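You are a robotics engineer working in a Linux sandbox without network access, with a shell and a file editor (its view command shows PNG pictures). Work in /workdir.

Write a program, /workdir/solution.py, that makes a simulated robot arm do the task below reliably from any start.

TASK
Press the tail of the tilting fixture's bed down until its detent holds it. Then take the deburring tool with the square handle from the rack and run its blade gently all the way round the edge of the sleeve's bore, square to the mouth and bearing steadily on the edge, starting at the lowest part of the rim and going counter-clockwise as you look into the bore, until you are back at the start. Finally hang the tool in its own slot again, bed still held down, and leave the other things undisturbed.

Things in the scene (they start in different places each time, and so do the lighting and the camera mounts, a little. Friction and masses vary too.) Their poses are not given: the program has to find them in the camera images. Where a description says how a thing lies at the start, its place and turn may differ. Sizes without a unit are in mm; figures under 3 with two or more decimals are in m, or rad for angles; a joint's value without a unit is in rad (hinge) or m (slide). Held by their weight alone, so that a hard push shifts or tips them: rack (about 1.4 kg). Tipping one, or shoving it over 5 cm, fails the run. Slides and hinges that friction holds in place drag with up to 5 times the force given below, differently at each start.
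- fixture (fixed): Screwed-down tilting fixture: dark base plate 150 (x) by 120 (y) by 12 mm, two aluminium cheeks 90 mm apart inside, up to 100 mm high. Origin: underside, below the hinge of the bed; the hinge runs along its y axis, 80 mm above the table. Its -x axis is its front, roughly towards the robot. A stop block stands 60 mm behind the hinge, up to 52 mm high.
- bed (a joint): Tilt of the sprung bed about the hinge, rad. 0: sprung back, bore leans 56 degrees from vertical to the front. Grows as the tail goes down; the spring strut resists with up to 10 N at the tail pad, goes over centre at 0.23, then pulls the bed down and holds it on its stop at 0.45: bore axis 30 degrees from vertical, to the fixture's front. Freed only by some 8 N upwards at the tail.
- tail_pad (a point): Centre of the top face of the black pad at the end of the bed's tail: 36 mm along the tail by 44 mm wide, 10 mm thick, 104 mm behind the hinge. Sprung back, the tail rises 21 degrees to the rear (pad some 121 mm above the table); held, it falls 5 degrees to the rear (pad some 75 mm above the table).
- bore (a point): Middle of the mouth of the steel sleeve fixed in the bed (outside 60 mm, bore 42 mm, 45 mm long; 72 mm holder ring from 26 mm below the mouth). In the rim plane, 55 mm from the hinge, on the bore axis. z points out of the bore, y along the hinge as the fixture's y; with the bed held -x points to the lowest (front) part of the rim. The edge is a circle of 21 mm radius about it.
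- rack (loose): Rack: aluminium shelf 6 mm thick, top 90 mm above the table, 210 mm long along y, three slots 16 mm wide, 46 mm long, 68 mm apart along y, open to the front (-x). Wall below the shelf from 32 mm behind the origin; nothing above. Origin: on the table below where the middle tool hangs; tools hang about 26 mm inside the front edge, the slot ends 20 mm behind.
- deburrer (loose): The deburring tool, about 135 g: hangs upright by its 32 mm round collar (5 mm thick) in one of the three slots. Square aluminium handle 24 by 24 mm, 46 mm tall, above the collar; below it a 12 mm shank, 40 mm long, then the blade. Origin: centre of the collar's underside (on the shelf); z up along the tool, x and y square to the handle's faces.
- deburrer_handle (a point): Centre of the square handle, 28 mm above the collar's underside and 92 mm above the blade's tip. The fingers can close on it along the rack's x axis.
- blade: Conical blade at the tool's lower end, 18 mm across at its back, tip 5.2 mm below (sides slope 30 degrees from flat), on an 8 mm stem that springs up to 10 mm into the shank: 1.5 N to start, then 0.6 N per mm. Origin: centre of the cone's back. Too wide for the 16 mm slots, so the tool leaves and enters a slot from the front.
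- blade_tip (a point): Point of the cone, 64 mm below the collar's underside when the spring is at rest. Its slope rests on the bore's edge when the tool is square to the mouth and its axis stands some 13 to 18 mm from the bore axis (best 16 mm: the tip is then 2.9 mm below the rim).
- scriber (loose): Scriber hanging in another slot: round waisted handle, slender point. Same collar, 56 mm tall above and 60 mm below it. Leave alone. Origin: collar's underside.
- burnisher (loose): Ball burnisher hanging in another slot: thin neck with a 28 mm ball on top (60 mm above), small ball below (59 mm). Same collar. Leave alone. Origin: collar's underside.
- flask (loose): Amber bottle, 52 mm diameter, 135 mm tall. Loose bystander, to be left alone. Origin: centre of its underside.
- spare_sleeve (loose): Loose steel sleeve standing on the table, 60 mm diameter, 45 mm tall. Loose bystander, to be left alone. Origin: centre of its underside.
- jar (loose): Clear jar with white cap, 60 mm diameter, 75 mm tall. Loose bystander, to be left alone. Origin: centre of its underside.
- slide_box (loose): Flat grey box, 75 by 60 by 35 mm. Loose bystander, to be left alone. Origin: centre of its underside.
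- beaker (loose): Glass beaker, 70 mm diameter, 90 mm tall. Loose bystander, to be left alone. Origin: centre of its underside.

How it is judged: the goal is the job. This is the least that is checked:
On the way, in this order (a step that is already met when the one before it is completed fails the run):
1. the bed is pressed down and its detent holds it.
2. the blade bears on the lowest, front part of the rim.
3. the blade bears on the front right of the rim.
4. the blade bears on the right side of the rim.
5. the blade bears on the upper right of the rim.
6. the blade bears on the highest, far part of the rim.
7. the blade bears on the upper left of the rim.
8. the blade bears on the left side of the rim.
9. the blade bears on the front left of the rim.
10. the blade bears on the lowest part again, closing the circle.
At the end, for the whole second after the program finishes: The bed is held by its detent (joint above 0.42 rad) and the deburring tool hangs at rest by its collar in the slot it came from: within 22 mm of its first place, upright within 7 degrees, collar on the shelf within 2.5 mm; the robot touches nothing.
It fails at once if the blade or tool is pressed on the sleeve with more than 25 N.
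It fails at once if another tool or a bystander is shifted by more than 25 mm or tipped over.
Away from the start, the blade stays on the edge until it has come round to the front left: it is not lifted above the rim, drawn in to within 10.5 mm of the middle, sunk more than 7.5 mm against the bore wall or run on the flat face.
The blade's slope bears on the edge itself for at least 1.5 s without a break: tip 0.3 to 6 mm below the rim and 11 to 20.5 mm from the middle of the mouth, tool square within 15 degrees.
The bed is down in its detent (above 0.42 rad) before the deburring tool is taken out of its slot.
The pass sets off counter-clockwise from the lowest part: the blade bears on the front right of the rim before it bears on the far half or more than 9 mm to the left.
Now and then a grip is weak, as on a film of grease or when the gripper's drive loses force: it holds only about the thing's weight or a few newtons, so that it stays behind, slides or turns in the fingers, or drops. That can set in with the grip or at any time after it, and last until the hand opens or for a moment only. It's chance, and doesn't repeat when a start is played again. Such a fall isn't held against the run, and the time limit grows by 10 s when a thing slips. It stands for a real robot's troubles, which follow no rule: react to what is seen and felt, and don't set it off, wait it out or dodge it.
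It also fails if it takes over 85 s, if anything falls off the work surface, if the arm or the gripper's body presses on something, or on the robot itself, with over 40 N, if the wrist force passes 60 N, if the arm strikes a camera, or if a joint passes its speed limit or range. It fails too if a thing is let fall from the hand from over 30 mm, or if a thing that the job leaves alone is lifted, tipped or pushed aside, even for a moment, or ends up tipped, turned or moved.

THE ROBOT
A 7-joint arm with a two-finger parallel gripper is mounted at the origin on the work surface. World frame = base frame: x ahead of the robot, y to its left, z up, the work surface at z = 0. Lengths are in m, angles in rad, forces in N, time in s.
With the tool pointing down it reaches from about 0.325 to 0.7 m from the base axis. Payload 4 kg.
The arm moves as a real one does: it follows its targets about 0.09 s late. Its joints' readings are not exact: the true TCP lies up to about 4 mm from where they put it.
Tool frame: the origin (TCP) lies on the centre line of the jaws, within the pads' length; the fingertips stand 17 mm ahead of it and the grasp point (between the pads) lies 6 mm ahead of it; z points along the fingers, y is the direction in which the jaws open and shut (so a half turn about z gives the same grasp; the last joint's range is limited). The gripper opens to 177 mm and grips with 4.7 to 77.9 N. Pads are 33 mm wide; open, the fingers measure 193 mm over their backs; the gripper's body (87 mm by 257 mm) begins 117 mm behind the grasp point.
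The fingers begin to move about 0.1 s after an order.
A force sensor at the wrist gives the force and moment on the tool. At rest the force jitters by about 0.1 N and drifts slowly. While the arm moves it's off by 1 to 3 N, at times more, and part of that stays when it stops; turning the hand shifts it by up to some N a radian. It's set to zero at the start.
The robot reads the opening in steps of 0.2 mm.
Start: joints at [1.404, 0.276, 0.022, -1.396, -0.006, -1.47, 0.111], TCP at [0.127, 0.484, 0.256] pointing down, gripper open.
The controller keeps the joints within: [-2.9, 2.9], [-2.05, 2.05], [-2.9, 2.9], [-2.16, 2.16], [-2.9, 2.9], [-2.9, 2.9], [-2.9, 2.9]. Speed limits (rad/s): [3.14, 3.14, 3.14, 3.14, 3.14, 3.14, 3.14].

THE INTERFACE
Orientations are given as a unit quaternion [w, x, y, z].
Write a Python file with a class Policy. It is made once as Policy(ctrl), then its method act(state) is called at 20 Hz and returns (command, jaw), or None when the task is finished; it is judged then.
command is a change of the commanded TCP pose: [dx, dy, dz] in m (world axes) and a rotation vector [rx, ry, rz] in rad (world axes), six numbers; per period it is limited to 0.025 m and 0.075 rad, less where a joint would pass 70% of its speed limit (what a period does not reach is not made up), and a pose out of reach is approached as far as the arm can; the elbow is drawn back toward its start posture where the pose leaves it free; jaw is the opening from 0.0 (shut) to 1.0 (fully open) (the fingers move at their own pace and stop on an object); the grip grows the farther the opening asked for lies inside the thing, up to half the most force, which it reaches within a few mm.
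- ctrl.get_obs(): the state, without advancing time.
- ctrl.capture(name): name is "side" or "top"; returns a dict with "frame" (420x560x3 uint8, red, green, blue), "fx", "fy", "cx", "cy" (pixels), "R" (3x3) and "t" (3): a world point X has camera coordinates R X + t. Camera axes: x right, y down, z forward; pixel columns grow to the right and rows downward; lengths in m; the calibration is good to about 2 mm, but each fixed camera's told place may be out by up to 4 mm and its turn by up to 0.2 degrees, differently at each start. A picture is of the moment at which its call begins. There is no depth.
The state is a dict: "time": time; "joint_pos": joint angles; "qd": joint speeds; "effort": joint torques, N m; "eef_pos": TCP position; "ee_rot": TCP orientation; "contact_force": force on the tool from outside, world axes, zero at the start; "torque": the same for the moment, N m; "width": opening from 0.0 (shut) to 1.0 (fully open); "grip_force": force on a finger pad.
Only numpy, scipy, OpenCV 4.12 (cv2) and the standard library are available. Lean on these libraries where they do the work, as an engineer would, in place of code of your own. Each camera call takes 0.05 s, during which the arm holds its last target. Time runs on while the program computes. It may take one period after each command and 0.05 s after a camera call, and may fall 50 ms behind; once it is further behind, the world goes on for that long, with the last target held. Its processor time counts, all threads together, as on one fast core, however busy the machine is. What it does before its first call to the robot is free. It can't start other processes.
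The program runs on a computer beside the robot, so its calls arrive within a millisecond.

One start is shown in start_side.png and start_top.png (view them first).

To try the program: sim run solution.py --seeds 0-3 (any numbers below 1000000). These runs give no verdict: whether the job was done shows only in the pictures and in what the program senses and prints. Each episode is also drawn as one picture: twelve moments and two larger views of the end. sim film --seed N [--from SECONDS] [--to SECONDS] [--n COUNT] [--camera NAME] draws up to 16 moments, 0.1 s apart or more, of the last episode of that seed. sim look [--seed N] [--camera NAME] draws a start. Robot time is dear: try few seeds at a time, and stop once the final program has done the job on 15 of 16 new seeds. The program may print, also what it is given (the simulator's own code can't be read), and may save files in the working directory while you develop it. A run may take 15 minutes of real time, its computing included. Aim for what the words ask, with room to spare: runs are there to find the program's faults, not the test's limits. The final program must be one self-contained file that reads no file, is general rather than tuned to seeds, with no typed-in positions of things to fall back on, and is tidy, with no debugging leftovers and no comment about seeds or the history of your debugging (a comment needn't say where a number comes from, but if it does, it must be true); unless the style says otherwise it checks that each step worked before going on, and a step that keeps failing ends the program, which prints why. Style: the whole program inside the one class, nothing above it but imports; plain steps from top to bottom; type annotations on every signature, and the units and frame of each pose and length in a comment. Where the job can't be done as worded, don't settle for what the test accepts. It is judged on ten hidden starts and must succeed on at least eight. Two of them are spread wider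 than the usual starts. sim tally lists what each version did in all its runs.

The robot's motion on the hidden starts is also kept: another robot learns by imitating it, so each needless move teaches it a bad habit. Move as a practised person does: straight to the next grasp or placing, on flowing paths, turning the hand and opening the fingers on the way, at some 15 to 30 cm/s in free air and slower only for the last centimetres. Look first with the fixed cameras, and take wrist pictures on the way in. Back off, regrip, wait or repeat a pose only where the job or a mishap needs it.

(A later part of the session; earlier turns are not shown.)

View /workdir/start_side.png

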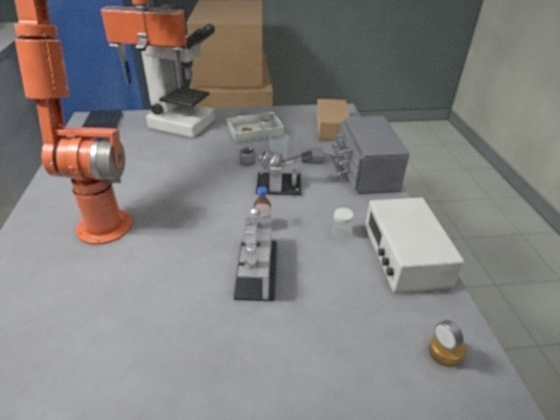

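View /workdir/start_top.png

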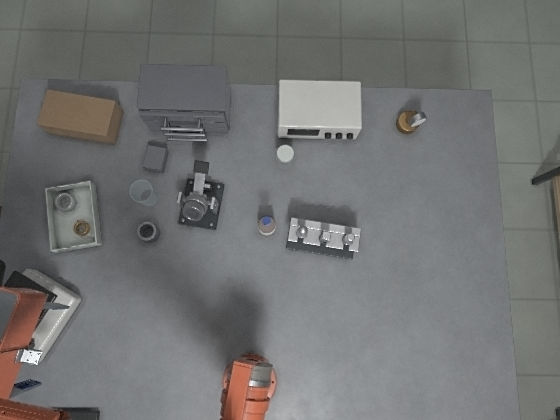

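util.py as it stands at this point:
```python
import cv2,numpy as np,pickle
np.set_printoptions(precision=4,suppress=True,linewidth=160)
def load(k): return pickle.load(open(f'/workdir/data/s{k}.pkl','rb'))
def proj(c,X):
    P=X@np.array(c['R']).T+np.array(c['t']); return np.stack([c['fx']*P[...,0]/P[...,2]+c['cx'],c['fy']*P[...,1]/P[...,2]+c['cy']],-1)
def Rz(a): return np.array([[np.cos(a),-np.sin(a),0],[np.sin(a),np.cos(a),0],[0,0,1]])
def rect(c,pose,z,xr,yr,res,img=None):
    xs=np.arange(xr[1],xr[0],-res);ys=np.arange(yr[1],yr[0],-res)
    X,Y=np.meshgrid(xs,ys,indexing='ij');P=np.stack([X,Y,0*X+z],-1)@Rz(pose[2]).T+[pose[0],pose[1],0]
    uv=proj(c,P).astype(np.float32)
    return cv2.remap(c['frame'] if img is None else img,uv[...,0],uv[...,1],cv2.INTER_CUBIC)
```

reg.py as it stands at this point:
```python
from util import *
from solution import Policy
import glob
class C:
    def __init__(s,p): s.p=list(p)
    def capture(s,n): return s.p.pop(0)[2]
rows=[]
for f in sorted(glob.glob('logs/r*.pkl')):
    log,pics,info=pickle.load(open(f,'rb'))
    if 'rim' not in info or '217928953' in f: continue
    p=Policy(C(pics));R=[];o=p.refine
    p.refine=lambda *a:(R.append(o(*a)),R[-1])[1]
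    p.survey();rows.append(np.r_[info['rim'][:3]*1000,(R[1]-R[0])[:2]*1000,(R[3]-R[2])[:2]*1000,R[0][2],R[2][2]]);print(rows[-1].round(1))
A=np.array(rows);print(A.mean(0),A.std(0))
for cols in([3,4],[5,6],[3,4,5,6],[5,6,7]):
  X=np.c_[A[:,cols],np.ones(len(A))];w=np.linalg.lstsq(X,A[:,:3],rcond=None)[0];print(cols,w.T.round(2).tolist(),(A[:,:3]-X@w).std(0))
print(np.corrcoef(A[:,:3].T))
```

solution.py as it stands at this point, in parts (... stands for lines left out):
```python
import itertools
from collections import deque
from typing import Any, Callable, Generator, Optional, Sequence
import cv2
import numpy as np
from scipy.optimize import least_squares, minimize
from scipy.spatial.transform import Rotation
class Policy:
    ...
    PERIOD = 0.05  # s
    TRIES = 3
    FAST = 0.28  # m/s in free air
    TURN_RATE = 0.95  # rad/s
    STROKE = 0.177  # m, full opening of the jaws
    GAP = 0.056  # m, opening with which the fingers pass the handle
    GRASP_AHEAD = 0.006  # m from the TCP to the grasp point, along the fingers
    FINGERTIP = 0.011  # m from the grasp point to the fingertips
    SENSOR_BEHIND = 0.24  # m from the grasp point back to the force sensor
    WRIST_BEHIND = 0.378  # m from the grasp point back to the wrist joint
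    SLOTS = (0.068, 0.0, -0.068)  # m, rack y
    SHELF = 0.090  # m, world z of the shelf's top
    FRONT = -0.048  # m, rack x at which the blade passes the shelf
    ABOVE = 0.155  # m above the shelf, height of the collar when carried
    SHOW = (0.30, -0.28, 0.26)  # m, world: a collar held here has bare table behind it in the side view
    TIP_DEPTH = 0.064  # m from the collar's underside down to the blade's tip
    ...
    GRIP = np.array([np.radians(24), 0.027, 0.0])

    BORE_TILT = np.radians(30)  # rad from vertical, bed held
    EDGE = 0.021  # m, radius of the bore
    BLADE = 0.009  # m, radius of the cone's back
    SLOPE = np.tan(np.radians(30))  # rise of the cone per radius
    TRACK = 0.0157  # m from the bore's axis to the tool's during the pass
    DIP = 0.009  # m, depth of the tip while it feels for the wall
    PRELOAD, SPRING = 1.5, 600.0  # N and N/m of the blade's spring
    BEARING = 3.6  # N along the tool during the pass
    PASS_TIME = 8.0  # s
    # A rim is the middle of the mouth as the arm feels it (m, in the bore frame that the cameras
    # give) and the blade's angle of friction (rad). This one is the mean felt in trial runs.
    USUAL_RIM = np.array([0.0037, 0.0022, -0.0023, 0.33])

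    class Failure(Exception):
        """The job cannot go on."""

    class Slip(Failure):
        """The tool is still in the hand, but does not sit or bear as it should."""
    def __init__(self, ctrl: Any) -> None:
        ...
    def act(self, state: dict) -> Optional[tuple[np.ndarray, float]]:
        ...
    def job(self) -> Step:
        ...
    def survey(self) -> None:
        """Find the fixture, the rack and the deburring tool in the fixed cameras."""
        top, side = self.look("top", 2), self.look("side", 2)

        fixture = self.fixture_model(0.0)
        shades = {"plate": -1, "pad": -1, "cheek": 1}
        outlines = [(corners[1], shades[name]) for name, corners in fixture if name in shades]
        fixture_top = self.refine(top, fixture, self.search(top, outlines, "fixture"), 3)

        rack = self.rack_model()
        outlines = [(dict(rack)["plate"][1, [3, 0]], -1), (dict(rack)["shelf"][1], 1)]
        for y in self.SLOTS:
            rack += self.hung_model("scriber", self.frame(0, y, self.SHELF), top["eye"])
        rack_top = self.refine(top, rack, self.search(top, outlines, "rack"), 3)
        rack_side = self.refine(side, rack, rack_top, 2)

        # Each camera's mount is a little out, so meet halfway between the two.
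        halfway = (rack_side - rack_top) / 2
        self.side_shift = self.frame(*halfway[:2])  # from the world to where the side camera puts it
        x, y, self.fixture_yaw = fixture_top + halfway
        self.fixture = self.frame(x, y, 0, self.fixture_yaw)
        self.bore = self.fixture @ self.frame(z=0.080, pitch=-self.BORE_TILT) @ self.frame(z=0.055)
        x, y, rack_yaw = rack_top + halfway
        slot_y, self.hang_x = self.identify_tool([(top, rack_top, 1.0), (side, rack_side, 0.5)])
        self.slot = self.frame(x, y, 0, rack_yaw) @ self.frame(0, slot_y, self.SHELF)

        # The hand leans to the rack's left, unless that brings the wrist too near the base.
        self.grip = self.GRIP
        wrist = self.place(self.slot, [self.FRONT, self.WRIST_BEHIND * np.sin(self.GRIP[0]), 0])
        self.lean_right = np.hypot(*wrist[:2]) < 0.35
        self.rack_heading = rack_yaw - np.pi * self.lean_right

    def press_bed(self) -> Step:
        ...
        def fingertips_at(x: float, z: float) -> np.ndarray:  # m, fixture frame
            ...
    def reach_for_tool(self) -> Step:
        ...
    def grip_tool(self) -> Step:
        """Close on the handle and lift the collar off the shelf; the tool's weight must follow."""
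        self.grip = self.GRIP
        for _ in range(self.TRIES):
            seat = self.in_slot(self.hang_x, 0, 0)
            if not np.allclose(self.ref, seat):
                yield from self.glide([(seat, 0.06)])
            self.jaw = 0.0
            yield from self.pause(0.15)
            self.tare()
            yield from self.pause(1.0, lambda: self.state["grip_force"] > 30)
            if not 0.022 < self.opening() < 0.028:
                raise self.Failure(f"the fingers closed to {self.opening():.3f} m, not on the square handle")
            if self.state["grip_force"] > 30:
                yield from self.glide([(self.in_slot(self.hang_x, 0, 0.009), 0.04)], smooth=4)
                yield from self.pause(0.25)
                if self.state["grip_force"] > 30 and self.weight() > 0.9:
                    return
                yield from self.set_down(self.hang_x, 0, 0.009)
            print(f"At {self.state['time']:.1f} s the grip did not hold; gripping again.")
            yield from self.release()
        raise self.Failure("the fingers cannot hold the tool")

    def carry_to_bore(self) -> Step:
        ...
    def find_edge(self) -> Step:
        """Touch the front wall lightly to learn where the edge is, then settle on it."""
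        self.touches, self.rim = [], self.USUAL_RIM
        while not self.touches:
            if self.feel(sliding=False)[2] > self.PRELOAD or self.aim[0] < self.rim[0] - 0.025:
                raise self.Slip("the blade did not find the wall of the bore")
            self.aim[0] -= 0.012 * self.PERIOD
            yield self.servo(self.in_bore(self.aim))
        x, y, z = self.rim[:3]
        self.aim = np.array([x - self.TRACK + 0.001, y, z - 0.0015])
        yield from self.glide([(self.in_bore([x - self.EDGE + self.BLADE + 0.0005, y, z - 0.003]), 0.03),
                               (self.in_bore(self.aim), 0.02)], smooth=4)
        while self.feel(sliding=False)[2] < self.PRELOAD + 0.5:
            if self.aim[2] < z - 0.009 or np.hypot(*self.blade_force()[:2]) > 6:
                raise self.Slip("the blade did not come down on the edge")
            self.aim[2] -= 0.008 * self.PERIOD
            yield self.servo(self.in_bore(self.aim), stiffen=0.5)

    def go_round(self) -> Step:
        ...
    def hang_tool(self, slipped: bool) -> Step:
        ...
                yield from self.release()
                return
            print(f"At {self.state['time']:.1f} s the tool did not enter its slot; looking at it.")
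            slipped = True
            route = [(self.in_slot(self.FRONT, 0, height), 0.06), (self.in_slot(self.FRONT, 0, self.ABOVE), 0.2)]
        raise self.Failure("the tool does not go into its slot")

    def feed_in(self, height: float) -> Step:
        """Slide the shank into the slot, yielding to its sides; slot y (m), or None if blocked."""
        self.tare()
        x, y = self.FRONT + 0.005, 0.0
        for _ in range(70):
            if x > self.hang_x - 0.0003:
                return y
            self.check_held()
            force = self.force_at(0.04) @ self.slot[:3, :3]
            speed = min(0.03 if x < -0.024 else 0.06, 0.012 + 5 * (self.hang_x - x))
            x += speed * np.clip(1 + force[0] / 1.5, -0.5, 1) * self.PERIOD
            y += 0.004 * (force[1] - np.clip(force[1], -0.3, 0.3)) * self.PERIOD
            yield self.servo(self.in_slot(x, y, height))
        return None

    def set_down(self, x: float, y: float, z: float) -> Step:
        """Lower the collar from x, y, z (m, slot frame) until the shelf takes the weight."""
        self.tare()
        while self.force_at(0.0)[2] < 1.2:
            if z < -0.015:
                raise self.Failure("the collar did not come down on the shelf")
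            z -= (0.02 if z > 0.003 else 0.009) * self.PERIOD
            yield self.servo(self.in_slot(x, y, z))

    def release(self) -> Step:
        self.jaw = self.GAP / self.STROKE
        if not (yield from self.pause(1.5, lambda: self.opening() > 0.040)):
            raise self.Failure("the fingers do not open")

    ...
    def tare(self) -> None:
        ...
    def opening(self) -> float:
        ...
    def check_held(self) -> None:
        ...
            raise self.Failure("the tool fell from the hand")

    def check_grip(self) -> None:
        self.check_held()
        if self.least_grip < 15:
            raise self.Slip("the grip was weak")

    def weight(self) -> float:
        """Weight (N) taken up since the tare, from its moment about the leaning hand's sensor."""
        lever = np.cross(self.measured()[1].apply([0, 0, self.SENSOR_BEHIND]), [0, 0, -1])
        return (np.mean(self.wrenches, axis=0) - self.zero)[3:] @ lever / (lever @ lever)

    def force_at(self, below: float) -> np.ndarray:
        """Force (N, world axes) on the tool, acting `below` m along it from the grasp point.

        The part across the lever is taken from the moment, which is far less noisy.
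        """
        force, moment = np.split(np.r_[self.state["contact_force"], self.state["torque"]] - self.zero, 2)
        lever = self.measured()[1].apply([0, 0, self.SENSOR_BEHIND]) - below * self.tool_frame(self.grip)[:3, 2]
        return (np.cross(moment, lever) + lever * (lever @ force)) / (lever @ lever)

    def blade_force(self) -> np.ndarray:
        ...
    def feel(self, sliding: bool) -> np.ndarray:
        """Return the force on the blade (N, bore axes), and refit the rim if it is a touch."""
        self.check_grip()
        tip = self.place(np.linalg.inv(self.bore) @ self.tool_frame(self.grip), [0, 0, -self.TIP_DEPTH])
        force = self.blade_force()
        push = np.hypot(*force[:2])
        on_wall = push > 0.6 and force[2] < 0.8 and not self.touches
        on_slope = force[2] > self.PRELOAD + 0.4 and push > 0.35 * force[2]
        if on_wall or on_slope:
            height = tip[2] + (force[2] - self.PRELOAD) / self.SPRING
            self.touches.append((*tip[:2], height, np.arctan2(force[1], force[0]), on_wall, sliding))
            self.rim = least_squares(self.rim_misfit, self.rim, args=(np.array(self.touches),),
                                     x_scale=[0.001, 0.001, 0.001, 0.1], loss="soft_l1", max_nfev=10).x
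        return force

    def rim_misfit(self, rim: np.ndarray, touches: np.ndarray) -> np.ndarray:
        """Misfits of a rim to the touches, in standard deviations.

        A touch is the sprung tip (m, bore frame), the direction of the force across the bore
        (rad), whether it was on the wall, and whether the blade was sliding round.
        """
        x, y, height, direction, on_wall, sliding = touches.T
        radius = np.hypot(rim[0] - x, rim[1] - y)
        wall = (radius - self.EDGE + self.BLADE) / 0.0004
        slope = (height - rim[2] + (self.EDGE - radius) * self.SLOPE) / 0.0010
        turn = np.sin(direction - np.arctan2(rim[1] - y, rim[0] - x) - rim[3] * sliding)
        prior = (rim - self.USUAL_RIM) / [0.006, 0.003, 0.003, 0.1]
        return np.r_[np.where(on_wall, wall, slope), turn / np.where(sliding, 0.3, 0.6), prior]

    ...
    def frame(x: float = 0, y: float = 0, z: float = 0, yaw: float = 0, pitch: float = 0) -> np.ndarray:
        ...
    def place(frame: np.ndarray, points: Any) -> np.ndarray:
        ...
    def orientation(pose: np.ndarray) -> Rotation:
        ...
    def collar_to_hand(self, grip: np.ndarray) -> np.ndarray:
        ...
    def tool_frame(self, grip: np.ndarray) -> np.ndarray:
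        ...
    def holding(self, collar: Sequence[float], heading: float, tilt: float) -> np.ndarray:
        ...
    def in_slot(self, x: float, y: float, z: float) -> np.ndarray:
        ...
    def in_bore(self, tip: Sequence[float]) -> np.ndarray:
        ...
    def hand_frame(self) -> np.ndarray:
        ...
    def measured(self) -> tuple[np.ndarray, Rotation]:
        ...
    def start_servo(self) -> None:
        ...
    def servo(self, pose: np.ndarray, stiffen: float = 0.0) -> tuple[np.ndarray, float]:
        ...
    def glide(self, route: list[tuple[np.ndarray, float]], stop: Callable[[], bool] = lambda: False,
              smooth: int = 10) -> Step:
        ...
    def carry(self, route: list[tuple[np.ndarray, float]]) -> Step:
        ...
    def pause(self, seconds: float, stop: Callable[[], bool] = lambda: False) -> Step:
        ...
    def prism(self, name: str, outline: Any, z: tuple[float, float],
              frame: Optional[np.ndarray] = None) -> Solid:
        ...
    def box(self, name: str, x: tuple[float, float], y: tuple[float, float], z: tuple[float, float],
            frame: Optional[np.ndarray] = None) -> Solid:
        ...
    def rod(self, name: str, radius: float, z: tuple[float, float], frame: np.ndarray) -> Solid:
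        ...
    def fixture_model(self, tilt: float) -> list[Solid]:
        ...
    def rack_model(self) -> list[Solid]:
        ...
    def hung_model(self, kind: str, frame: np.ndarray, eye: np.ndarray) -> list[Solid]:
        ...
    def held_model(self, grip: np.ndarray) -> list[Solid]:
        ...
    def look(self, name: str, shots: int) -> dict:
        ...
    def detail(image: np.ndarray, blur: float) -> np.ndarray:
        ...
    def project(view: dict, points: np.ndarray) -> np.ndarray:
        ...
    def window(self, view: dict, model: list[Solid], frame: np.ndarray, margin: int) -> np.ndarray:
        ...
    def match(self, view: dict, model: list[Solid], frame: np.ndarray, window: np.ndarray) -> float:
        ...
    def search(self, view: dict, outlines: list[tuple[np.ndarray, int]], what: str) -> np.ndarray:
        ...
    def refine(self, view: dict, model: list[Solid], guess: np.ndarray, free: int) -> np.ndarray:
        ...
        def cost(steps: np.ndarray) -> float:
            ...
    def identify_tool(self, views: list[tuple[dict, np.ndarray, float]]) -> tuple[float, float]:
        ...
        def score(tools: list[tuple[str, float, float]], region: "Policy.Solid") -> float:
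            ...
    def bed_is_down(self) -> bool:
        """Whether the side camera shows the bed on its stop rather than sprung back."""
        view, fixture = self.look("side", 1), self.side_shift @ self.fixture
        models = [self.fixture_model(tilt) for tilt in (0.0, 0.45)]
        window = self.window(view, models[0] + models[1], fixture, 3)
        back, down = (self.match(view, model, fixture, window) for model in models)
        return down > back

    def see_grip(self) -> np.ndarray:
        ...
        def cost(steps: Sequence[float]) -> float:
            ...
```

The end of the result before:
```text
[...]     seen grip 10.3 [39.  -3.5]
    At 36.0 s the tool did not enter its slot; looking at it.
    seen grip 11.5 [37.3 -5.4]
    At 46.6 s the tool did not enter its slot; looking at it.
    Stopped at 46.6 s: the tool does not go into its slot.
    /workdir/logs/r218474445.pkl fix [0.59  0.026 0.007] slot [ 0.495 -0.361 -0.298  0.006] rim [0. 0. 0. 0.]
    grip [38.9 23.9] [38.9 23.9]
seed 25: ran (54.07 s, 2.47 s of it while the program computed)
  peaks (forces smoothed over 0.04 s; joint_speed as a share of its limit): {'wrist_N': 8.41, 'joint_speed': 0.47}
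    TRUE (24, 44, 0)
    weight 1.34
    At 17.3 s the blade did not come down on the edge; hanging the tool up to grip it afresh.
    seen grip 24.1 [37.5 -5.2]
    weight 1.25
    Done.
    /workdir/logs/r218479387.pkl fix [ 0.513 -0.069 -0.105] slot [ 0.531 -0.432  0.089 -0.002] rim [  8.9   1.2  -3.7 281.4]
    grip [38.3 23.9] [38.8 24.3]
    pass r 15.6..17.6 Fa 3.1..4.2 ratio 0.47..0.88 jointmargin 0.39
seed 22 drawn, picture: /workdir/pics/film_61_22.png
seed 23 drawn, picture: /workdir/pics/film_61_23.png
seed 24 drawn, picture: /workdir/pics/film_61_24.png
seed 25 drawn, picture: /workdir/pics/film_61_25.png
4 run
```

```bash
cd /workdir; python3 - <<'E'
s=open('solution.py').read()
a=s.index("    def feed_in(");b=s.index("    def set_down(")
s=s[:a]+'''    def feed_in(self, height: float) -> Step:
        """Slide the shank into the slot; return its slot y (m), or None if it stays blocked.

        The shank yields to the sides of the slot, and feels along the shelf's edge if it meets that.
        """
        self.tare()
        x, y, way = self.FRONT + 0.005, 0.0, -1.0
        for _ in range(round(7 / self.PERIOD)):
            if x > self.hang_x - 0.0003:
                return y
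            self.check_held()
            back, aside = (self.force_at(0.04) @ self.slot[:3, :3])[:2] * [-1, 1]
            speed = min(0.03 if x < -0.024 else 0.06, 0.012 + 5 * (self.hang_x - x))
            x += speed * np.clip(1 - back / 1.5, -0.3, 1) * self.PERIOD
            if back > 0.7 and abs(aside) < 0.8 * back and x < -0.015:
                way = -np.sign(y) if abs(y) > 0.014 else way
                y += way * 0.015 * self.PERIOD
            elif abs(aside) > 0.3:
                way = np.sign(aside)
                y += way * 0.004 * (abs(aside) - 0.3) * self.PERIOD
            yield self.servo(self.in_slot(x, y, height))
        return None

'''+s[b:]
a=s.index("    def weight(");b=s.index("    def force_at(")
s=s[:a]+'''    def weight(self) -> float:
        """Weight taken up since the tare, N."""
        return self.zero[2] - np.mean(self.wrenches, axis=0)[2]

'''+s[b:]
s=s.replace("self.weight() > 0.9","self.weight() > 0.8")
open('solution.py','w').write(s)
E
python3 plot.py logs/r218474445.pkl /tmp/a.png 19 38; sed -i 's/^MODES.*/MODES=[(14,36,4)]/' x_skew.py; python3 mkdev.py x_skew.py; sim run dev.py --seeds 24,14 | grep -v -e printed; rmdir logs/lock*
```

View /tmp/a.png

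```text
seed 24: ran (50.33 s, 2.62 s of it while the program computed)
  peaks (forces smoothed over 0.04 s; joint_speed as a share of its limit): {'wrist_N': 9.23, 'joint_speed': 0.48}
    TRUE (14, 36, 4)
    weight 1.50
    At 14.5 s the blade met the sleeve on its way into the bore; hanging the tool up to grip it afresh.
    seen grip 13.3 [38.4 -6.8]
    weight 1.21
    Done.
    /workdir/logs/r218539673.pkl fix [0.59  0.026 0.007] slot [ 0.495 -0.361 -0.298  0.006] rim [  6.3  -1.   -1.7 315.2]
    grip [38.9 23.9] [38.9 23.9]
    pass r 15.1..17.2 Fa 2.8..4.6 ratio 0.41..0.75 jointmargin 0.54
seed 14: ran (49.57 s, 2.47 s of it while the program computed)
  peaks (forces smoothed over 0.04 s; joint_speed as a share of its limit): {'wrist_N': 8.66, 'joint_speed': 0.41}
    TRUE (14, 36, 4)
    weight 1.82
    At 14.2 s the blade met the sleeve on its way into the bore; hanging the tool up to grip it afresh.
    seen grip 15.7 [33.3 -3.4]
    weight 1.54
    Done.
    /workdir/logs/r218542166.pkl fix [0.594 0.012 0.293] slot [ 0.55  -0.319  0.058  0.002] rim [  2.7  -1.2  -2.2 308. ]
    grip [38.7 23.9] [38.9 24.6]
    pass r 14.4..17.4 Fa 3.2..4.5 ratio 0.44..0.88 jointmargin 0.50
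seed 14 drawn, picture: /workdir/pics/film_63_14.png
seed 24 drawn, picture: /workdir/pics/film_63_24.png
2 run
```

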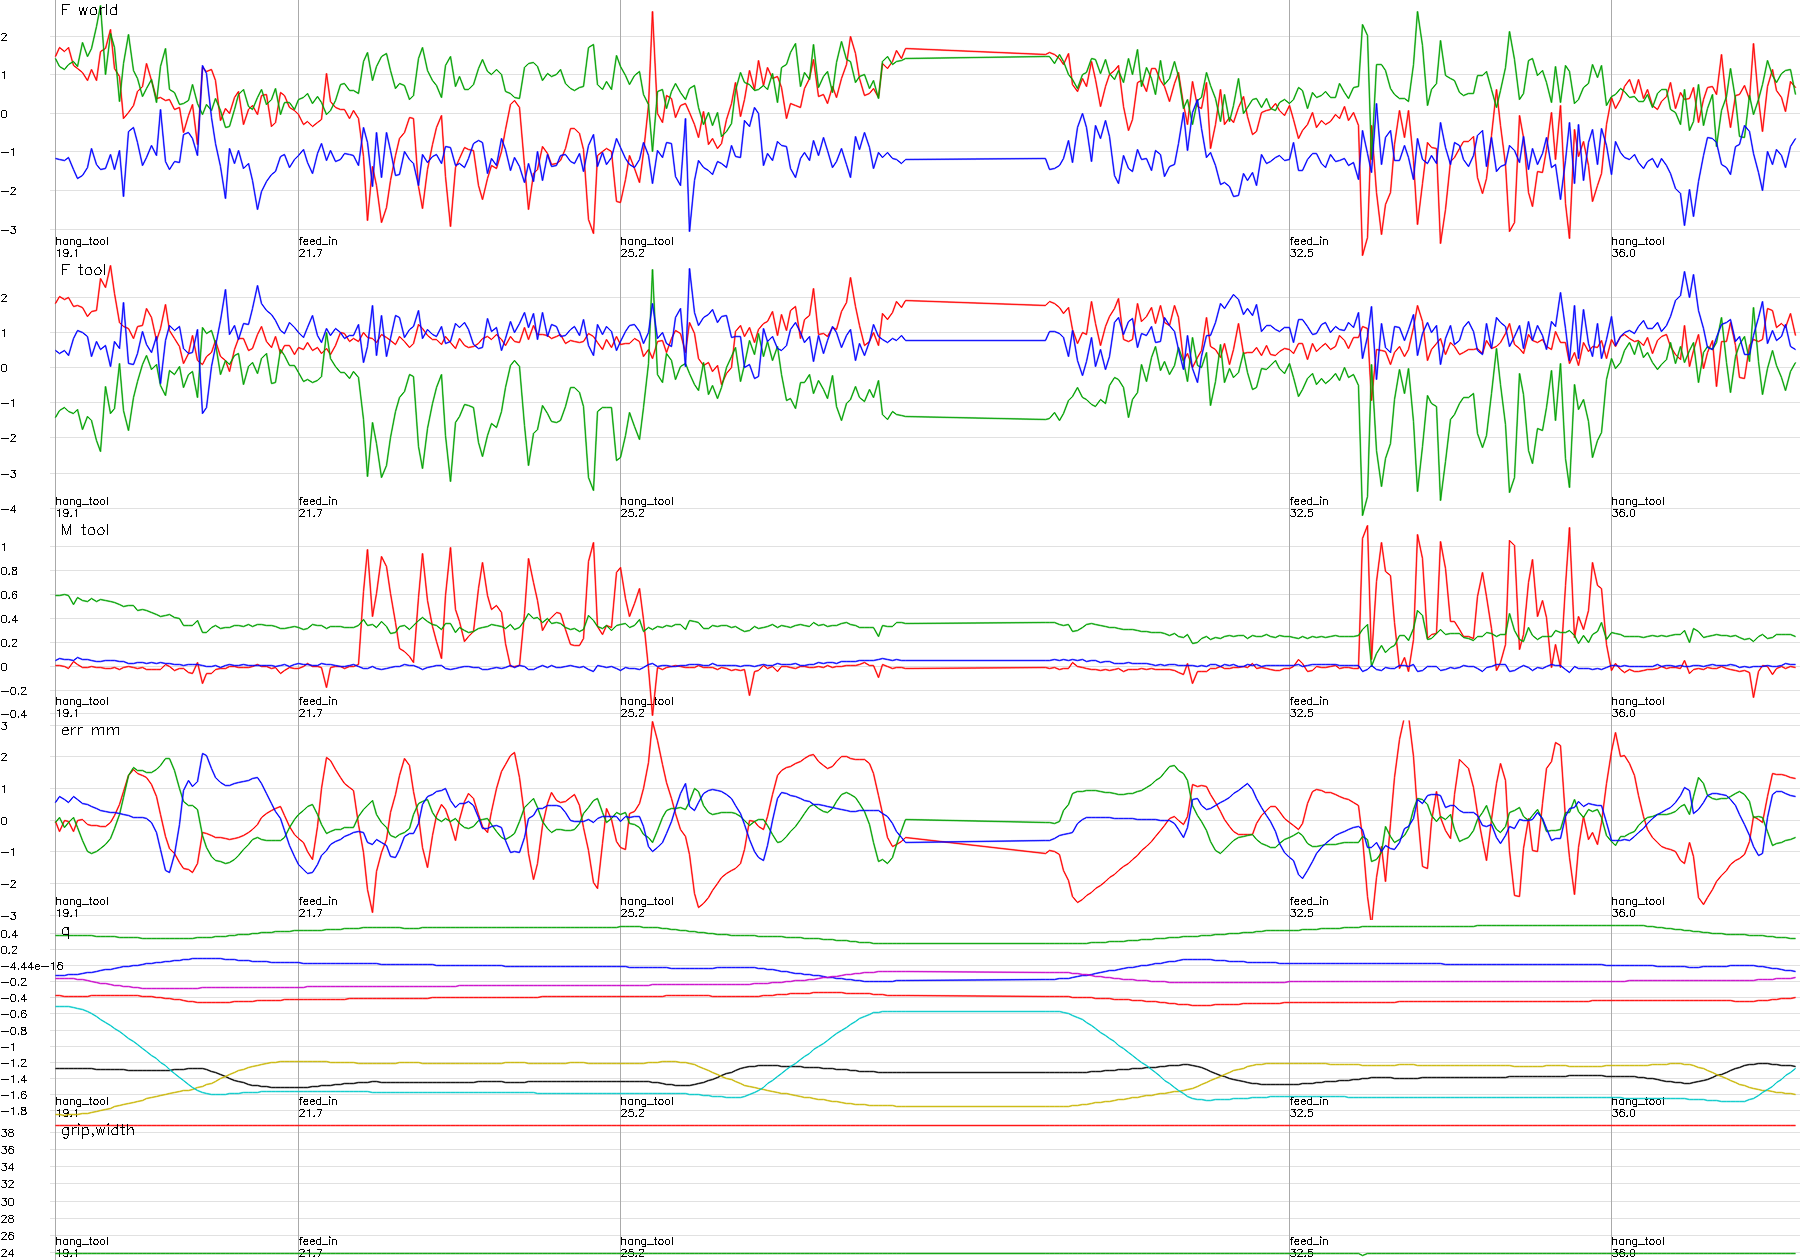

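```bash
cd /workdir; python3 mkdev.py; sim run dev.py --seeds 100-111 | grep -v -e printed -e drawn | sed 's/(forces smoothed.*limit)//'
```

```text
seed 100: ran (34.51 s, 1.01 s of it while the program computed)
  peaks : {'wrist_N': 9.07, 'joint_speed': 0.43}
    weight 1.42
    Done.
    /workdir/logs/r218585017.pkl fix [ 0.578  0.002 -0.36 ] slot [ 0.562 -0.259  0.151  0.006] rim [ -1.2   8.1  -1.2 408.8]
    grip [38.9 23.9] [38.9 23.9]
    pass r 15.2..18.2 Fa 3.1..4.4 ratio 0.44..0.89 jointmargin 0.44
seed 101: ran (32.4 s, 0.95 s of it while the program computed)
  peaks : {'wrist_N': 8.5, 'joint_speed': 0.4}
    weight 1.86
    Done.
    /workdir/logs/r218583566.pkl fix [ 0.468 -0.007  0.072] slot [ 0.402 -0.192 -0.147  0.002] rim [  1.5   3.1  -1.6 340.9]
    grip [38.8 24.1] [38.9 24.1]
    pass r 15.5..18.9 Fa 3.0..4.7 ratio 0.46..0.85 jointmargin 0.11
seed 102: ran (33.1 s, 0.95 s of it while the program computed)
  peaks : {'wrist_N': 8.5, 'joint_speed': 0.44}
    weight 1.39
    Done.
    /workdir/logs/r218583797.pkl fix [ 0.606  0.059 -0.16 ] slot [ 0.554 -0.281 -0.036  0.006] rim [  5.5  -2.8  -0.  371.1]
    grip [38.9 23.7] [38.9 23.7]
    pass r 14.2..16.8 Fa 2.9..4.1 ratio 0.47..0.82 jointmargin 0.51
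seed 103: ran (31.3 s, 0.9 s of it while the program computed)
  peaks : {'wrist_N': 8.63, 'joint_speed': 0.34}
    weight 1.25
    Done.
    /workdir/logs/r218581973.pkl fix [0.537 0.017 0.285] slot [ 0.407 -0.175  0.015 -0.002] rim [ 10.2  -7.2  -1.3 351.8]
    grip [38.9 23.7] [38.9 23.7]
    pass r 14.0..17.2 Fa 3.1..4.4 ratio 0.47..0.84 jointmargin 0.05
seed 104: ran (34.13 s, 0.93 s of it while the program computed)
  peaks : {'wrist_N': 9.54, 'joint_speed': 0.52}
    weight 1.21
    Done.
    /workdir/logs/r218619587.pkl fix [ 0.579  0.098 -0.299] slot [ 0.454 -0.386 -0.123  0.004] rim [  6.2   3.   -4.  319.6]
    grip [38.8 23.9] [38.9 23.9]
    pass r 15.2..17.4 Fa 3.2..4.6 ratio 0.46..0.83 jointmargin 0.39
seed 105: ran (32.87 s, 0.97 s of it while the program computed)
  peaks : {'wrist_N': 7.91, 'joint_speed': 0.53}
    weight 1.68
    Done.
    /workdir/logs/r218618726.pkl fix [ 0.502  0.057 -0.003] slot [ 0.521 -0.368 -0.057  0.004] rim [  5.    0.8   0.2 357.1]
    grip [38.9 23.7] [38.9 23.7]
    pass r 15.2..17.5 Fa 3.1..4.2 ratio 0.49..0.85 jointmargin 0.35
seed 106: ran (33.13 s, 0.93 s of it while the program computed)
  peaks : {'wrist_N': 9.43, 'joint_speed': 0.44}
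    weight 1.64
    Done.
    /workdir/logs/r218622688.pkl fix [ 0.611  0.052 -0.034] slot [ 0.615 -0.295 -0.246  0.006] rim [  2.4   5.   -1.8 355.5]
    grip [38.2 24.6] [39.  24.6]
    pass r 15.3..18.4 Fa 3.2..4.4 ratio 0.46..0.78 jointmargin 0.62
seed 107: ran (34.11 s, 0.96 s of it while the program computed)
  peaks : {'wrist_N': 8.73, 'joint_speed': 0.45}
    weight 1.42
    Done.
    /workdir/logs/r218620217.pkl fix [0.583 0.074 0.182] slot [ 0.486 -0.431  0.194 -0.002] rim [  3.    4.9  -2.6 366.8]
    grip [38.9 23.9] [38.9 23.9]
    pass r 14.8..18.2 Fa 3.1..4.4 ratio 0.48..0.84 jointmargin 0.45
seed 108: ran (34.23 s, 1.02 s of it while the program computed)
  peaks : {'wrist_N': 8.32, 'joint_speed': 0.46}
    weight 1.67
    Done.
    /workdir/logs/r218655843.pkl fix [ 0.582  0.007 -0.125] slot [ 0.566 -0.415  0.142  0.   ] rim [  4.2   1.3  -1.4 324.1]
    grip [38.8 23.9] [38.9 23.9]
    pass r 15.1..17.4 Fa 3.0..4.3 ratio 0.45..0.76 jointmargin 0.54
seed 109: ran (32.72 s, 0.88 s of it while the program computed)
  peaks : {'wrist_N': 8.53, 'joint_speed': 0.56}
    weight 1.75
    Done.
    /workdir/logs/r218654468.pkl fix [ 0.451  0.168 -0.131] slot [ 0.569 -0.171 -0.082  0.006] rim [  3.    5.3  -1.6 387.4]
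    grip [38.9 23.9] [38.9 23.9]
    pass r 14.6..17.7 Fa 3.2..4.5 ratio 0.40..0.86 jointmargin 0.32
seed 110: ran (32.67 s, 0.92 s of it while the program computed)
  peaks : {'wrist_N': 9.93, 'joint_speed': 0.52}
    weight 1.78
    Done.
    /workdir/logs/r218656436.pkl fix [0.459 0.129 0.003] slot [ 0.46  -0.226  0.039  0.002] rim [ 11.6   3.6  -6.1 377.4]
    grip [38.9 23.9] [38.9 23.9]
    pass r 15.3..18.6 Fa 3.1..4.4 ratio 0.45..0.87 jointmargin 0.21
seed 111: ran (33.72 s, 1.12 s of it while the program computed)
  peaks : {'wrist_N': 8.2, 'joint_speed': 0.54}
    weight 1.18
    Done.
    /workdir/logs/r218662269.pkl fix [0.48  0.116 0.122] slot [ 0.532 -0.313  0.178 -0.002] rim [ -1.3   4.9  -0.6 303.2]
    grip [38.9 24.1] [38.9 24.1]
    pass r 15.1..18.0 Fa 3.2..4.5 ratio 0.50..0.78 jointmargin 0.31
12 run
```

```bash
cd /workdir; cat > first.py <<'E'
from util import *
import glob,sys
from solution import Policy
p=Policy(None)
for f in sorted(glob.glob('logs/r*.pkl')):
    if f<sys.argv[1]: continue
    log,pics,info=pickle.load(open(f,'rb'));t=[l['tag'] for l in log]
    if 'go_round' not in t: continue
    g=t.index('go_round');c=info['rim'][:3];p.bore=info['bore'];p.grip=p.GRIP
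    if 'GRIP' in info or 'H' in info or 'side_shift' not in info: continue
    a=t.index('find_edge');p.zero=np.mean([np.r_[l['contact_force'],l['torque']] for l in log[a-3:a]],0);T=[];F=[]
    for l in log[a:]:
        p.state=l;T.append((p.place(np.linalg.inv(p.bore)@p.tool_frame(p.grip),[0,0,-.064])-c)*1000);F.append(p.blade_force())
    T=np.array(T);F=np.array(F);push=np.hypot(*F[:,:2].T);i=np.argmax(push>.6);b=i+np.argmax(F[i:,2]>1.3);e=max(k for k in range(len(t)) if t[k]=='go_round')-a
    ang=np.degrees(np.unwrap(np.arctan2(-T[:,1],-T[:,0])[b:e]))
    print(f[-9:-4],'wall',T[i].round(1),'true %.0f'%np.degrees(np.arctan2(-T[i,1],-T[i,0])),'dir',np.degrees(np.arctan2(F[i:i+7,1],F[i:i+7,0])).round(),'pk %.1f'%push[i:b].max() if b>i else '','top %.1f'%T[i:b+1,2].max(),'bear y %.1f max %.1f'%(T[b,1],T[b:b+30,1].max()),'ang %.0f min %.0f end %.0f'%(ang[0],ang.min(),ang[-1]))
E
python3 first.py logs/r2183; sed -i "s/if 'rim' not in info or/if 'side_shift' not in info or 'GRIP' in info or 'rim' not in info or/; s/(R\[1\]-R\[0\])\[:2\]\*1000,(R\[3\]-R\[2\])\[:2\]\*1000,R\[0\]\[2\],R\[2\]\[2\]/R[0][:2]*1000,(R[2]-R[1])[:2]*1000,R[0][2],R[1][2]/" reg.py;  OMP_NUM_THREADS=1 python3 reg.py
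```

```text
15032 wall [-12.6   1.9  -9.4] true -9 dir [ -9.  12. -10.  -9.  -8.  -9.   0.] pk 1.9 top -1.0 bear y 1.9 max 2.1 ang -8 min -9 end 371
15080 wall [-12.1   1.9 -11.1] true -9 dir [  4.  -4. -12. -16. -17. -16.  -2.] pk 2.9 top -2.4 bear y 2.6 max 2.6 ang -10 min -10 end 370
15820 wall [-13.4   2.6  -9.5] true -11 dir [ -8.  -7. -13. -11.  -5.  -7.   1.] pk 1.7 top -0.9 bear y 2.7 max 2.7 ang -10 min -10 end 371
16262 wall [-11.8  -2.  -10.1] true 10 dir [ 8. 11.  5.  4.  4.  6.  2.] pk 3.2 top -1.2 bear y -2.1 max -1.9 ang 9 min 7 end 371
81973 wall [ -7.8   9.4 -11.5] true -50 dir [ -54.  -42.  -33.  -55. -174.  -53.  -55.] pk 0.8 top -1.9 bear y 8.5 max 8.5 ang -42 min -42 end 372
83566 wall [-12.2  -1.3  -9.7] true 6 dir [ 5.  2.  2. -6. -1.  3.  1.] pk 2.5 top -0.9 bear y -0.7 max -0.5 ang 3 min 2 end 371
83797 wall [-10.9   5.1 -11.1] true -25 dir [ -6.  -9.  -9. -21. -22. -17. -10.] pk 1.9 top -2.5 bear y 5.7 max 5.7 ang -21 min -23 end 371
85017 wall [-10.7  -5.4 -10. ] true 27 dir [13.  4.  9.  9. 21. 24. 22.] pk 2.8 top -1.4 bear y -4.9 max -4.4 ang 21 min 17 end 371
18726 wall [-12.    1.6 -11.4] true -8 dir [-1. -4. -6. -7.  2.  4.  2.] pk 2.9 top -2.7 bear y 1.3 max 1.7 ang -5 min -7 end 371
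19587 wall [-12.   -0.2  -6.9] true 1 dir [ -1.  -6. -12. -11.  -7.   9.   2.] pk 2.5 top 1.4 bear y -0.6 max -0.6 ang 2 min 2 end 371
20217 wall [-11.4  -2.5  -8.5] true 13 dir [ 7. 10. 14. 10. 22. 23. 15.] pk 2.4 top -0.0 bear y -2.3 max -2.1 ang 9 min 8 end 371
22688 wall [-11.9  -2.7  -9.4] true 13 dir [ 6. 12. 10. 13. 19. 20. 16.] pk 1.9 top -0.8 bear y -2.7 max -2.6 ang 11 min 9 end 371
54468 wall [-11.6  -2.7  -9.6] true 13 dir [11.  5.  9.  9. 16. 18. 15.] pk 2.5 top -1.2 bear y -2.0 max -1.5 ang 8 min 5 end 372
55843 wall [-11.9   0.9  -9.7] true -5 dir [ -3.  -7.  -6. -10.  -1.   4.   2.] pk 3.0 top -1.3 bear y 2.0 max 2.0 ang -8 min -8 end 371
56436 wall [-12.1  -1.2  -5.9] true 5 dir [-1. -5. -5.  7.  7. 35. 55.] pk 0.9 top 2.9 bear y -1.4 max -1.2 ang 6 min 4 end 372
62269 wall [-11.7  -2.5 -10.7] true 12 dir [13. 16. 17. 13. 21. 15. 17.] pk 2.6 top -4.3 bear y -2.3 max -2.1 ang 10 min 8 end 372
[  2.   -0.5  -1.1 507.1 131.3  -4.8   3.5  -0.2  -0.3]
[  0.7   4.2  -2.5 466.3 -38.4   1.3   0.7   0.    0.2]
[  3.8   0.2  -1.5 435.1 167.1   1.9   4.3  -0.3  -0. ]
[  3.2   1.1  -1.  420.5 212.8  -0.4  -2.9  -0.4  -0. ]
[  3.4   0.7  -1.6 420.5 212.8  -0.4  -2.9  -0.4  -0. ]
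[  3.9   0.9   0.  500.6 129.1  -5.2  -8.1  -0.3  -0.3]
[  5.    0.   -1.6 435.1 167.1   1.9   4.3  -0.3  -0. ]
[  0.1   4.2  -1.3 466.3 -38.4   1.3   0.7   0.    0.2]
[ 10.2  -7.2  -1.3 538.9  16.9  -4.6  -0.3   0.3   0. ]
[  1.5   3.1  -1.6 468.1  -5.   -0.4  -3.3   0.1  -0.1]
[  5.5  -2.8  -0.  606.3  57.1  -1.1   3.5  -0.2  -0. ]
[ -1.2   8.1  -1.2 579.4   1.   -1.8   2.2  -0.4   0.2]
[  5.    0.8   0.2 504.4  62.2  -4.6 -10.4  -0.   -0.1]
[  6.2   3.   -4.  579.2  97.6  -0.2   0.5  -0.3  -0.1]
[  3.    4.9  -2.6 584.8  72.5  -3.1   3.9   0.2   0.2]
[  2.4   5.   -1.8 610.3  52.8   2.3  -0.8  -0.   -0.2]
[  3.    5.3  -1.6 449.1 162.7   2.8  10.9  -0.1  -0.1]
[  4.2   1.3  -1.4 580.6   4.4   3.6   4.7  -0.1   0.1]
[ 11.6   3.6  -6.1 459.1 129.4  -0.3  -0.6   0.    0. ]
[ -1.3   4.9  -0.6 476.2 112.    7.2   7.5   0.1   0.2]
[  3.6242   2.0396  -1.6296 504.3832  85.3634  -0.2242   0.8662  -0.1159  -0.0186] [ 3.1661  3.2711  1.3888 63.2917 76.9318  3.1082  4.834   0.1959  0.1578]
[3, 4] [[0.01, 0.01, -2.6], [-0.0, -0.01, 4.28], [0.0, -0.0, -1.82]] [3.0435 3.228  1.3872]
[5, 6] [[-0.34, -0.01, 3.55], [0.47, -0.04, 2.18], [-0.03, -0.03, -1.61]] [2.9782 2.9801 1.3727]
[3, 4, 5, 6] [[0.01, 0.01, -0.28, -0.05, -1.11], [0.0, -0.01, 0.49, -0.05, 1.13], [0.0, -0.0, -0.03, -0.03, -1.78]] [2.8686 2.9275 1.3717]
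[5, 6, 7] [[-0.34, -0.01, 2.12, 3.81], [0.47, -0.04, -1.09, 2.05], [-0.03, -0.03, -0.78, -1.7]] [2.9491 2.9725 1.3643]
[[ 1.     -0.5919 -0.4524]
 [-0.5919  1.     -0.2814]
 [-0.4524 -0.2814  1.    ]]
```

```bash
cd /workdir; python3 - <<'E'
s=open('solution.py').read()
a=s.index("        x, y, z = self.rim[:3]\n        self.aim = np.array([x - self.TRACK + 0.001");b=s.index("        while self.feel(sliding=False)[2] < self.PRELOAD + 0.5")
s=s[:a]+'''        # While the blade draws up off the wall its friction is axial, so the force across the
        # bore points at the middle.
        z = self.rim[2] - 0.001
        touched = np.array(self.touches[0][:2])
        rise = np.r_[touched + 0.05 * (self.rim[:2] - touched), z]
        for command in self.glide([(self.in_bore(rise), 0.03)], smooth=3):
            self.feel(sliding=False)
            yield command
        self.aim = np.array([self.rim[0] - self.TRACK + 0.001, self.rim[1], z])
        yield from self.glide([(self.in_bore(self.aim), 0.025)], smooth=3)
'''+s[b:]
s=s.replace("on_wall = push > 0.6 and force[2] < 0.8 and not self.touches","on_wall = push > 0.6 and force[2] < 0.8 and len(self.touches) < 7 and tip[2] < self.rim[2] - 0.006")
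s=s.replace("/ 0.0004","/ 0.0008").replace("np.where(sliding, 0.3, 0.6)","np.where(on_wall + sliding, 0.3, 0.6)").replace("[0.006, 0.003, 0.003, 0.1]","[0.006, 0.005, 0.003, 0.1]")
s=s.replace("DIP = 0.009","DIP = 0.011").replace("< 0.35\n","< 0.385\n").replace("[0.0037, 0.0022, -0.0023, 0.33]","[0.0038, 0.002, -0.002, 0.34]")
open('solution.py','w').write(s)
E
python3 mkdev.py; sim run dev.py --seeds 103,100,112-117 | grep -v -e printed -e drawn -e grip\ \\[ | sed 's/(forces smoothed.*limit)//';  python3 first.py logs/r2187
```

```text
seed 103: ran (53.99 s, 2.59 s of it while the program computed)
  peaks : {'wrist_N': 11.52, 'joint_speed': 0.28}
    weight 1.36
    At 17.5 s the blade did not come down on the edge; hanging the tool up to grip it afresh.
    seen grip 27.5 [17.7  2.9]
    weight 1.29
    Done.
    /workdir/logs/r218790588.pkl fix [0.537 0.017 0.285] slot [ 0.407 -0.175 -3.126 -0.002] rim [ -3.9  -7.8  -1.6 345.9]
    pass r 14.3..17.3 Fa 3.1..4.4 ratio 0.38..0.99 jointmargin 0.41
seed 100: ran (34.86 s, 0.91 s of it while the program computed)
  peaks : {'wrist_N': 9.07, 'joint_speed': 0.43}
    weight 1.31
    Done.
    /workdir/logs/r218775052.pkl fix [ 0.578  0.002 -0.36 ] slot [ 0.562 -0.259  0.151  0.006] rim [ -1.2   8.2  -1.3 413. ]
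    pass r 15.2..17.4 Fa 3.1..4.5 ratio 0.44..0.91 jointmargin 0.44
seed 112: ran (33.68 s, 0.93 s of it while the program computed)
  peaks : {'wrist_N': 8.83, 'joint_speed': 0.59}
    weight 1.27
    Done.
    /workdir/logs/r218778940.pkl fix [ 0.442  0.172 -0.392] slot [ 0.511 -0.263 -0.205  0.   ] rim [ -0.    3.2  -1.6 338.8]
    pass r 15.0..18.2 Fa 3.1..4.4 ratio 0.44..0.86 jointmargin 0.35
seed 113: ran (32.93 s, 0.93 s of it while the program computed)
  peaks : {'wrist_N': 8.83, 'joint_speed': 0.48}
    weight 1.95
    Done.
    /workdir/logs/r218778562.pkl fix [0.513 0.059 0.085] slot [ 0.441 -0.274 -0.258  0.   ] rim [  1.7   2.3  -0.7 303. ]
    pass r 15.5..17.7 Fa 3.3..4.3 ratio 0.44..0.82 jointmargin 0.30
seed 114: ran (32.92 s, 0.97 s of it while the program computed)
  peaks : {'wrist_N': 8.8, 'joint_speed': 0.46}
    weight 1.98
    Done.
    /workdir/logs/r218809487.pkl fix [0.552 0.019 0.164] slot [ 0.548 -0.369 -0.068  0.006] rim [  6.1   1.9  -1.1 277.2]
    pass r 14.8..18.7 Fa 3.0..4.4 ratio 0.41..0.72 jointmargin 0.48
seed 115: ran (32.92 s, 0.92 s of it while the program computed)
  peaks : {'wrist_N': 9.1, 'joint_speed': 0.46}
    weight 1.59
    Done.
    /workdir/logs/r218809322.pkl fix [0.525 0.034 0.254] slot [ 0.509 -0.33  -0.127  0.   ] rim [  2.2   2.6  -2.3 307.3]
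    pass r 15.4..18.1 Fa 2.9..4.3 ratio 0.48..0.87 jointmargin 0.40
seed 116: ran (32.48 s, 0.88 s of it while the program computed)
  peaks : {'wrist_N': 8.9, 'joint_speed': 0.44}
    weight 1.93
    Done.
    /workdir/logs/r218809705.pkl fix [0.563 0.145 0.359] slot [ 0.594 -0.242 -0.053  0.006] rim [  8.8   0.4  -2.4 369.7]
    pass r 14.9..17.6 Fa 3.1..4.5 ratio 0.45..0.82 jointmargin 0.56
seed 117: ran (33.15 s, 0.85 s of it while the program computed)
  peaks : {'wrist_N': 8.23, 'joint_speed': 0.48}
    weight 1.29
    Done.
    /workdir/logs/r218819500.pkl fix [ 0.521  0.077 -0.116] slot [ 0.487 -0.236 -0.137  0.004] rim [  4.    0.9  -1.3 298.2]
    pass r 14.8..17.5 Fa 2.8..4.3 ratio 0.44..0.78 jointmargin 0.35
8 run
75052 wall [-10.6  -5.6 -11.5] true 28 dir [16. 14.  9. 14. 24. 22. 25.] pk 3.0 top -0.9 bear y -1.0 max -1.0 ang 4 min 4 end 372
78562 wall [-12.   -0.3 -12.2] true 1 dir [ 3. -2. -1. -2.  3.  4.  1.] pk 3.3 top -1.2 bear y 0.4 max 0.4 ang -2 min -2 end 371
78940 wall [-12.4  -0.7 -11.1] true 3 dir [  3.  -6.  -9. -11.  14.   9.  11.] pk 2.8 top 0.1 bear y 0.1 max 0.3 ang -1 min -1 end 371
09322 wall [-12.   -0.8 -10.7] true 4 dir [-3.  2.  2.  5. -3. -2. -0.] pk 3.0 top 0.3 bear y -1.0 max -1.0 ang 4 min 4 end 372
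09487 wall [-12.   -0.  -11.7] true 0 dir [-6. -4. -1. -3. -2. -3. -2.] pk 2.2 top -2.3 bear y 0.0 max 0.0 ang -0 min -0 end 372
09705 wall [-12.    1.7 -10.6] true -8 dir [-0.  1.  1.  1.  1. -2. -4.] pk 2.9 top 0.5 bear y 1.7 max 1.7 ang -7 min -7 end 371
19500 wall [-12.    1.5 -11.5] true -7 dir [ -4.  -5.  -7. -10.   0.   4.  -0.] pk 3.3 top -0.6 bear y 1.7 max 1.7 ang -7 min -7 end 371
```

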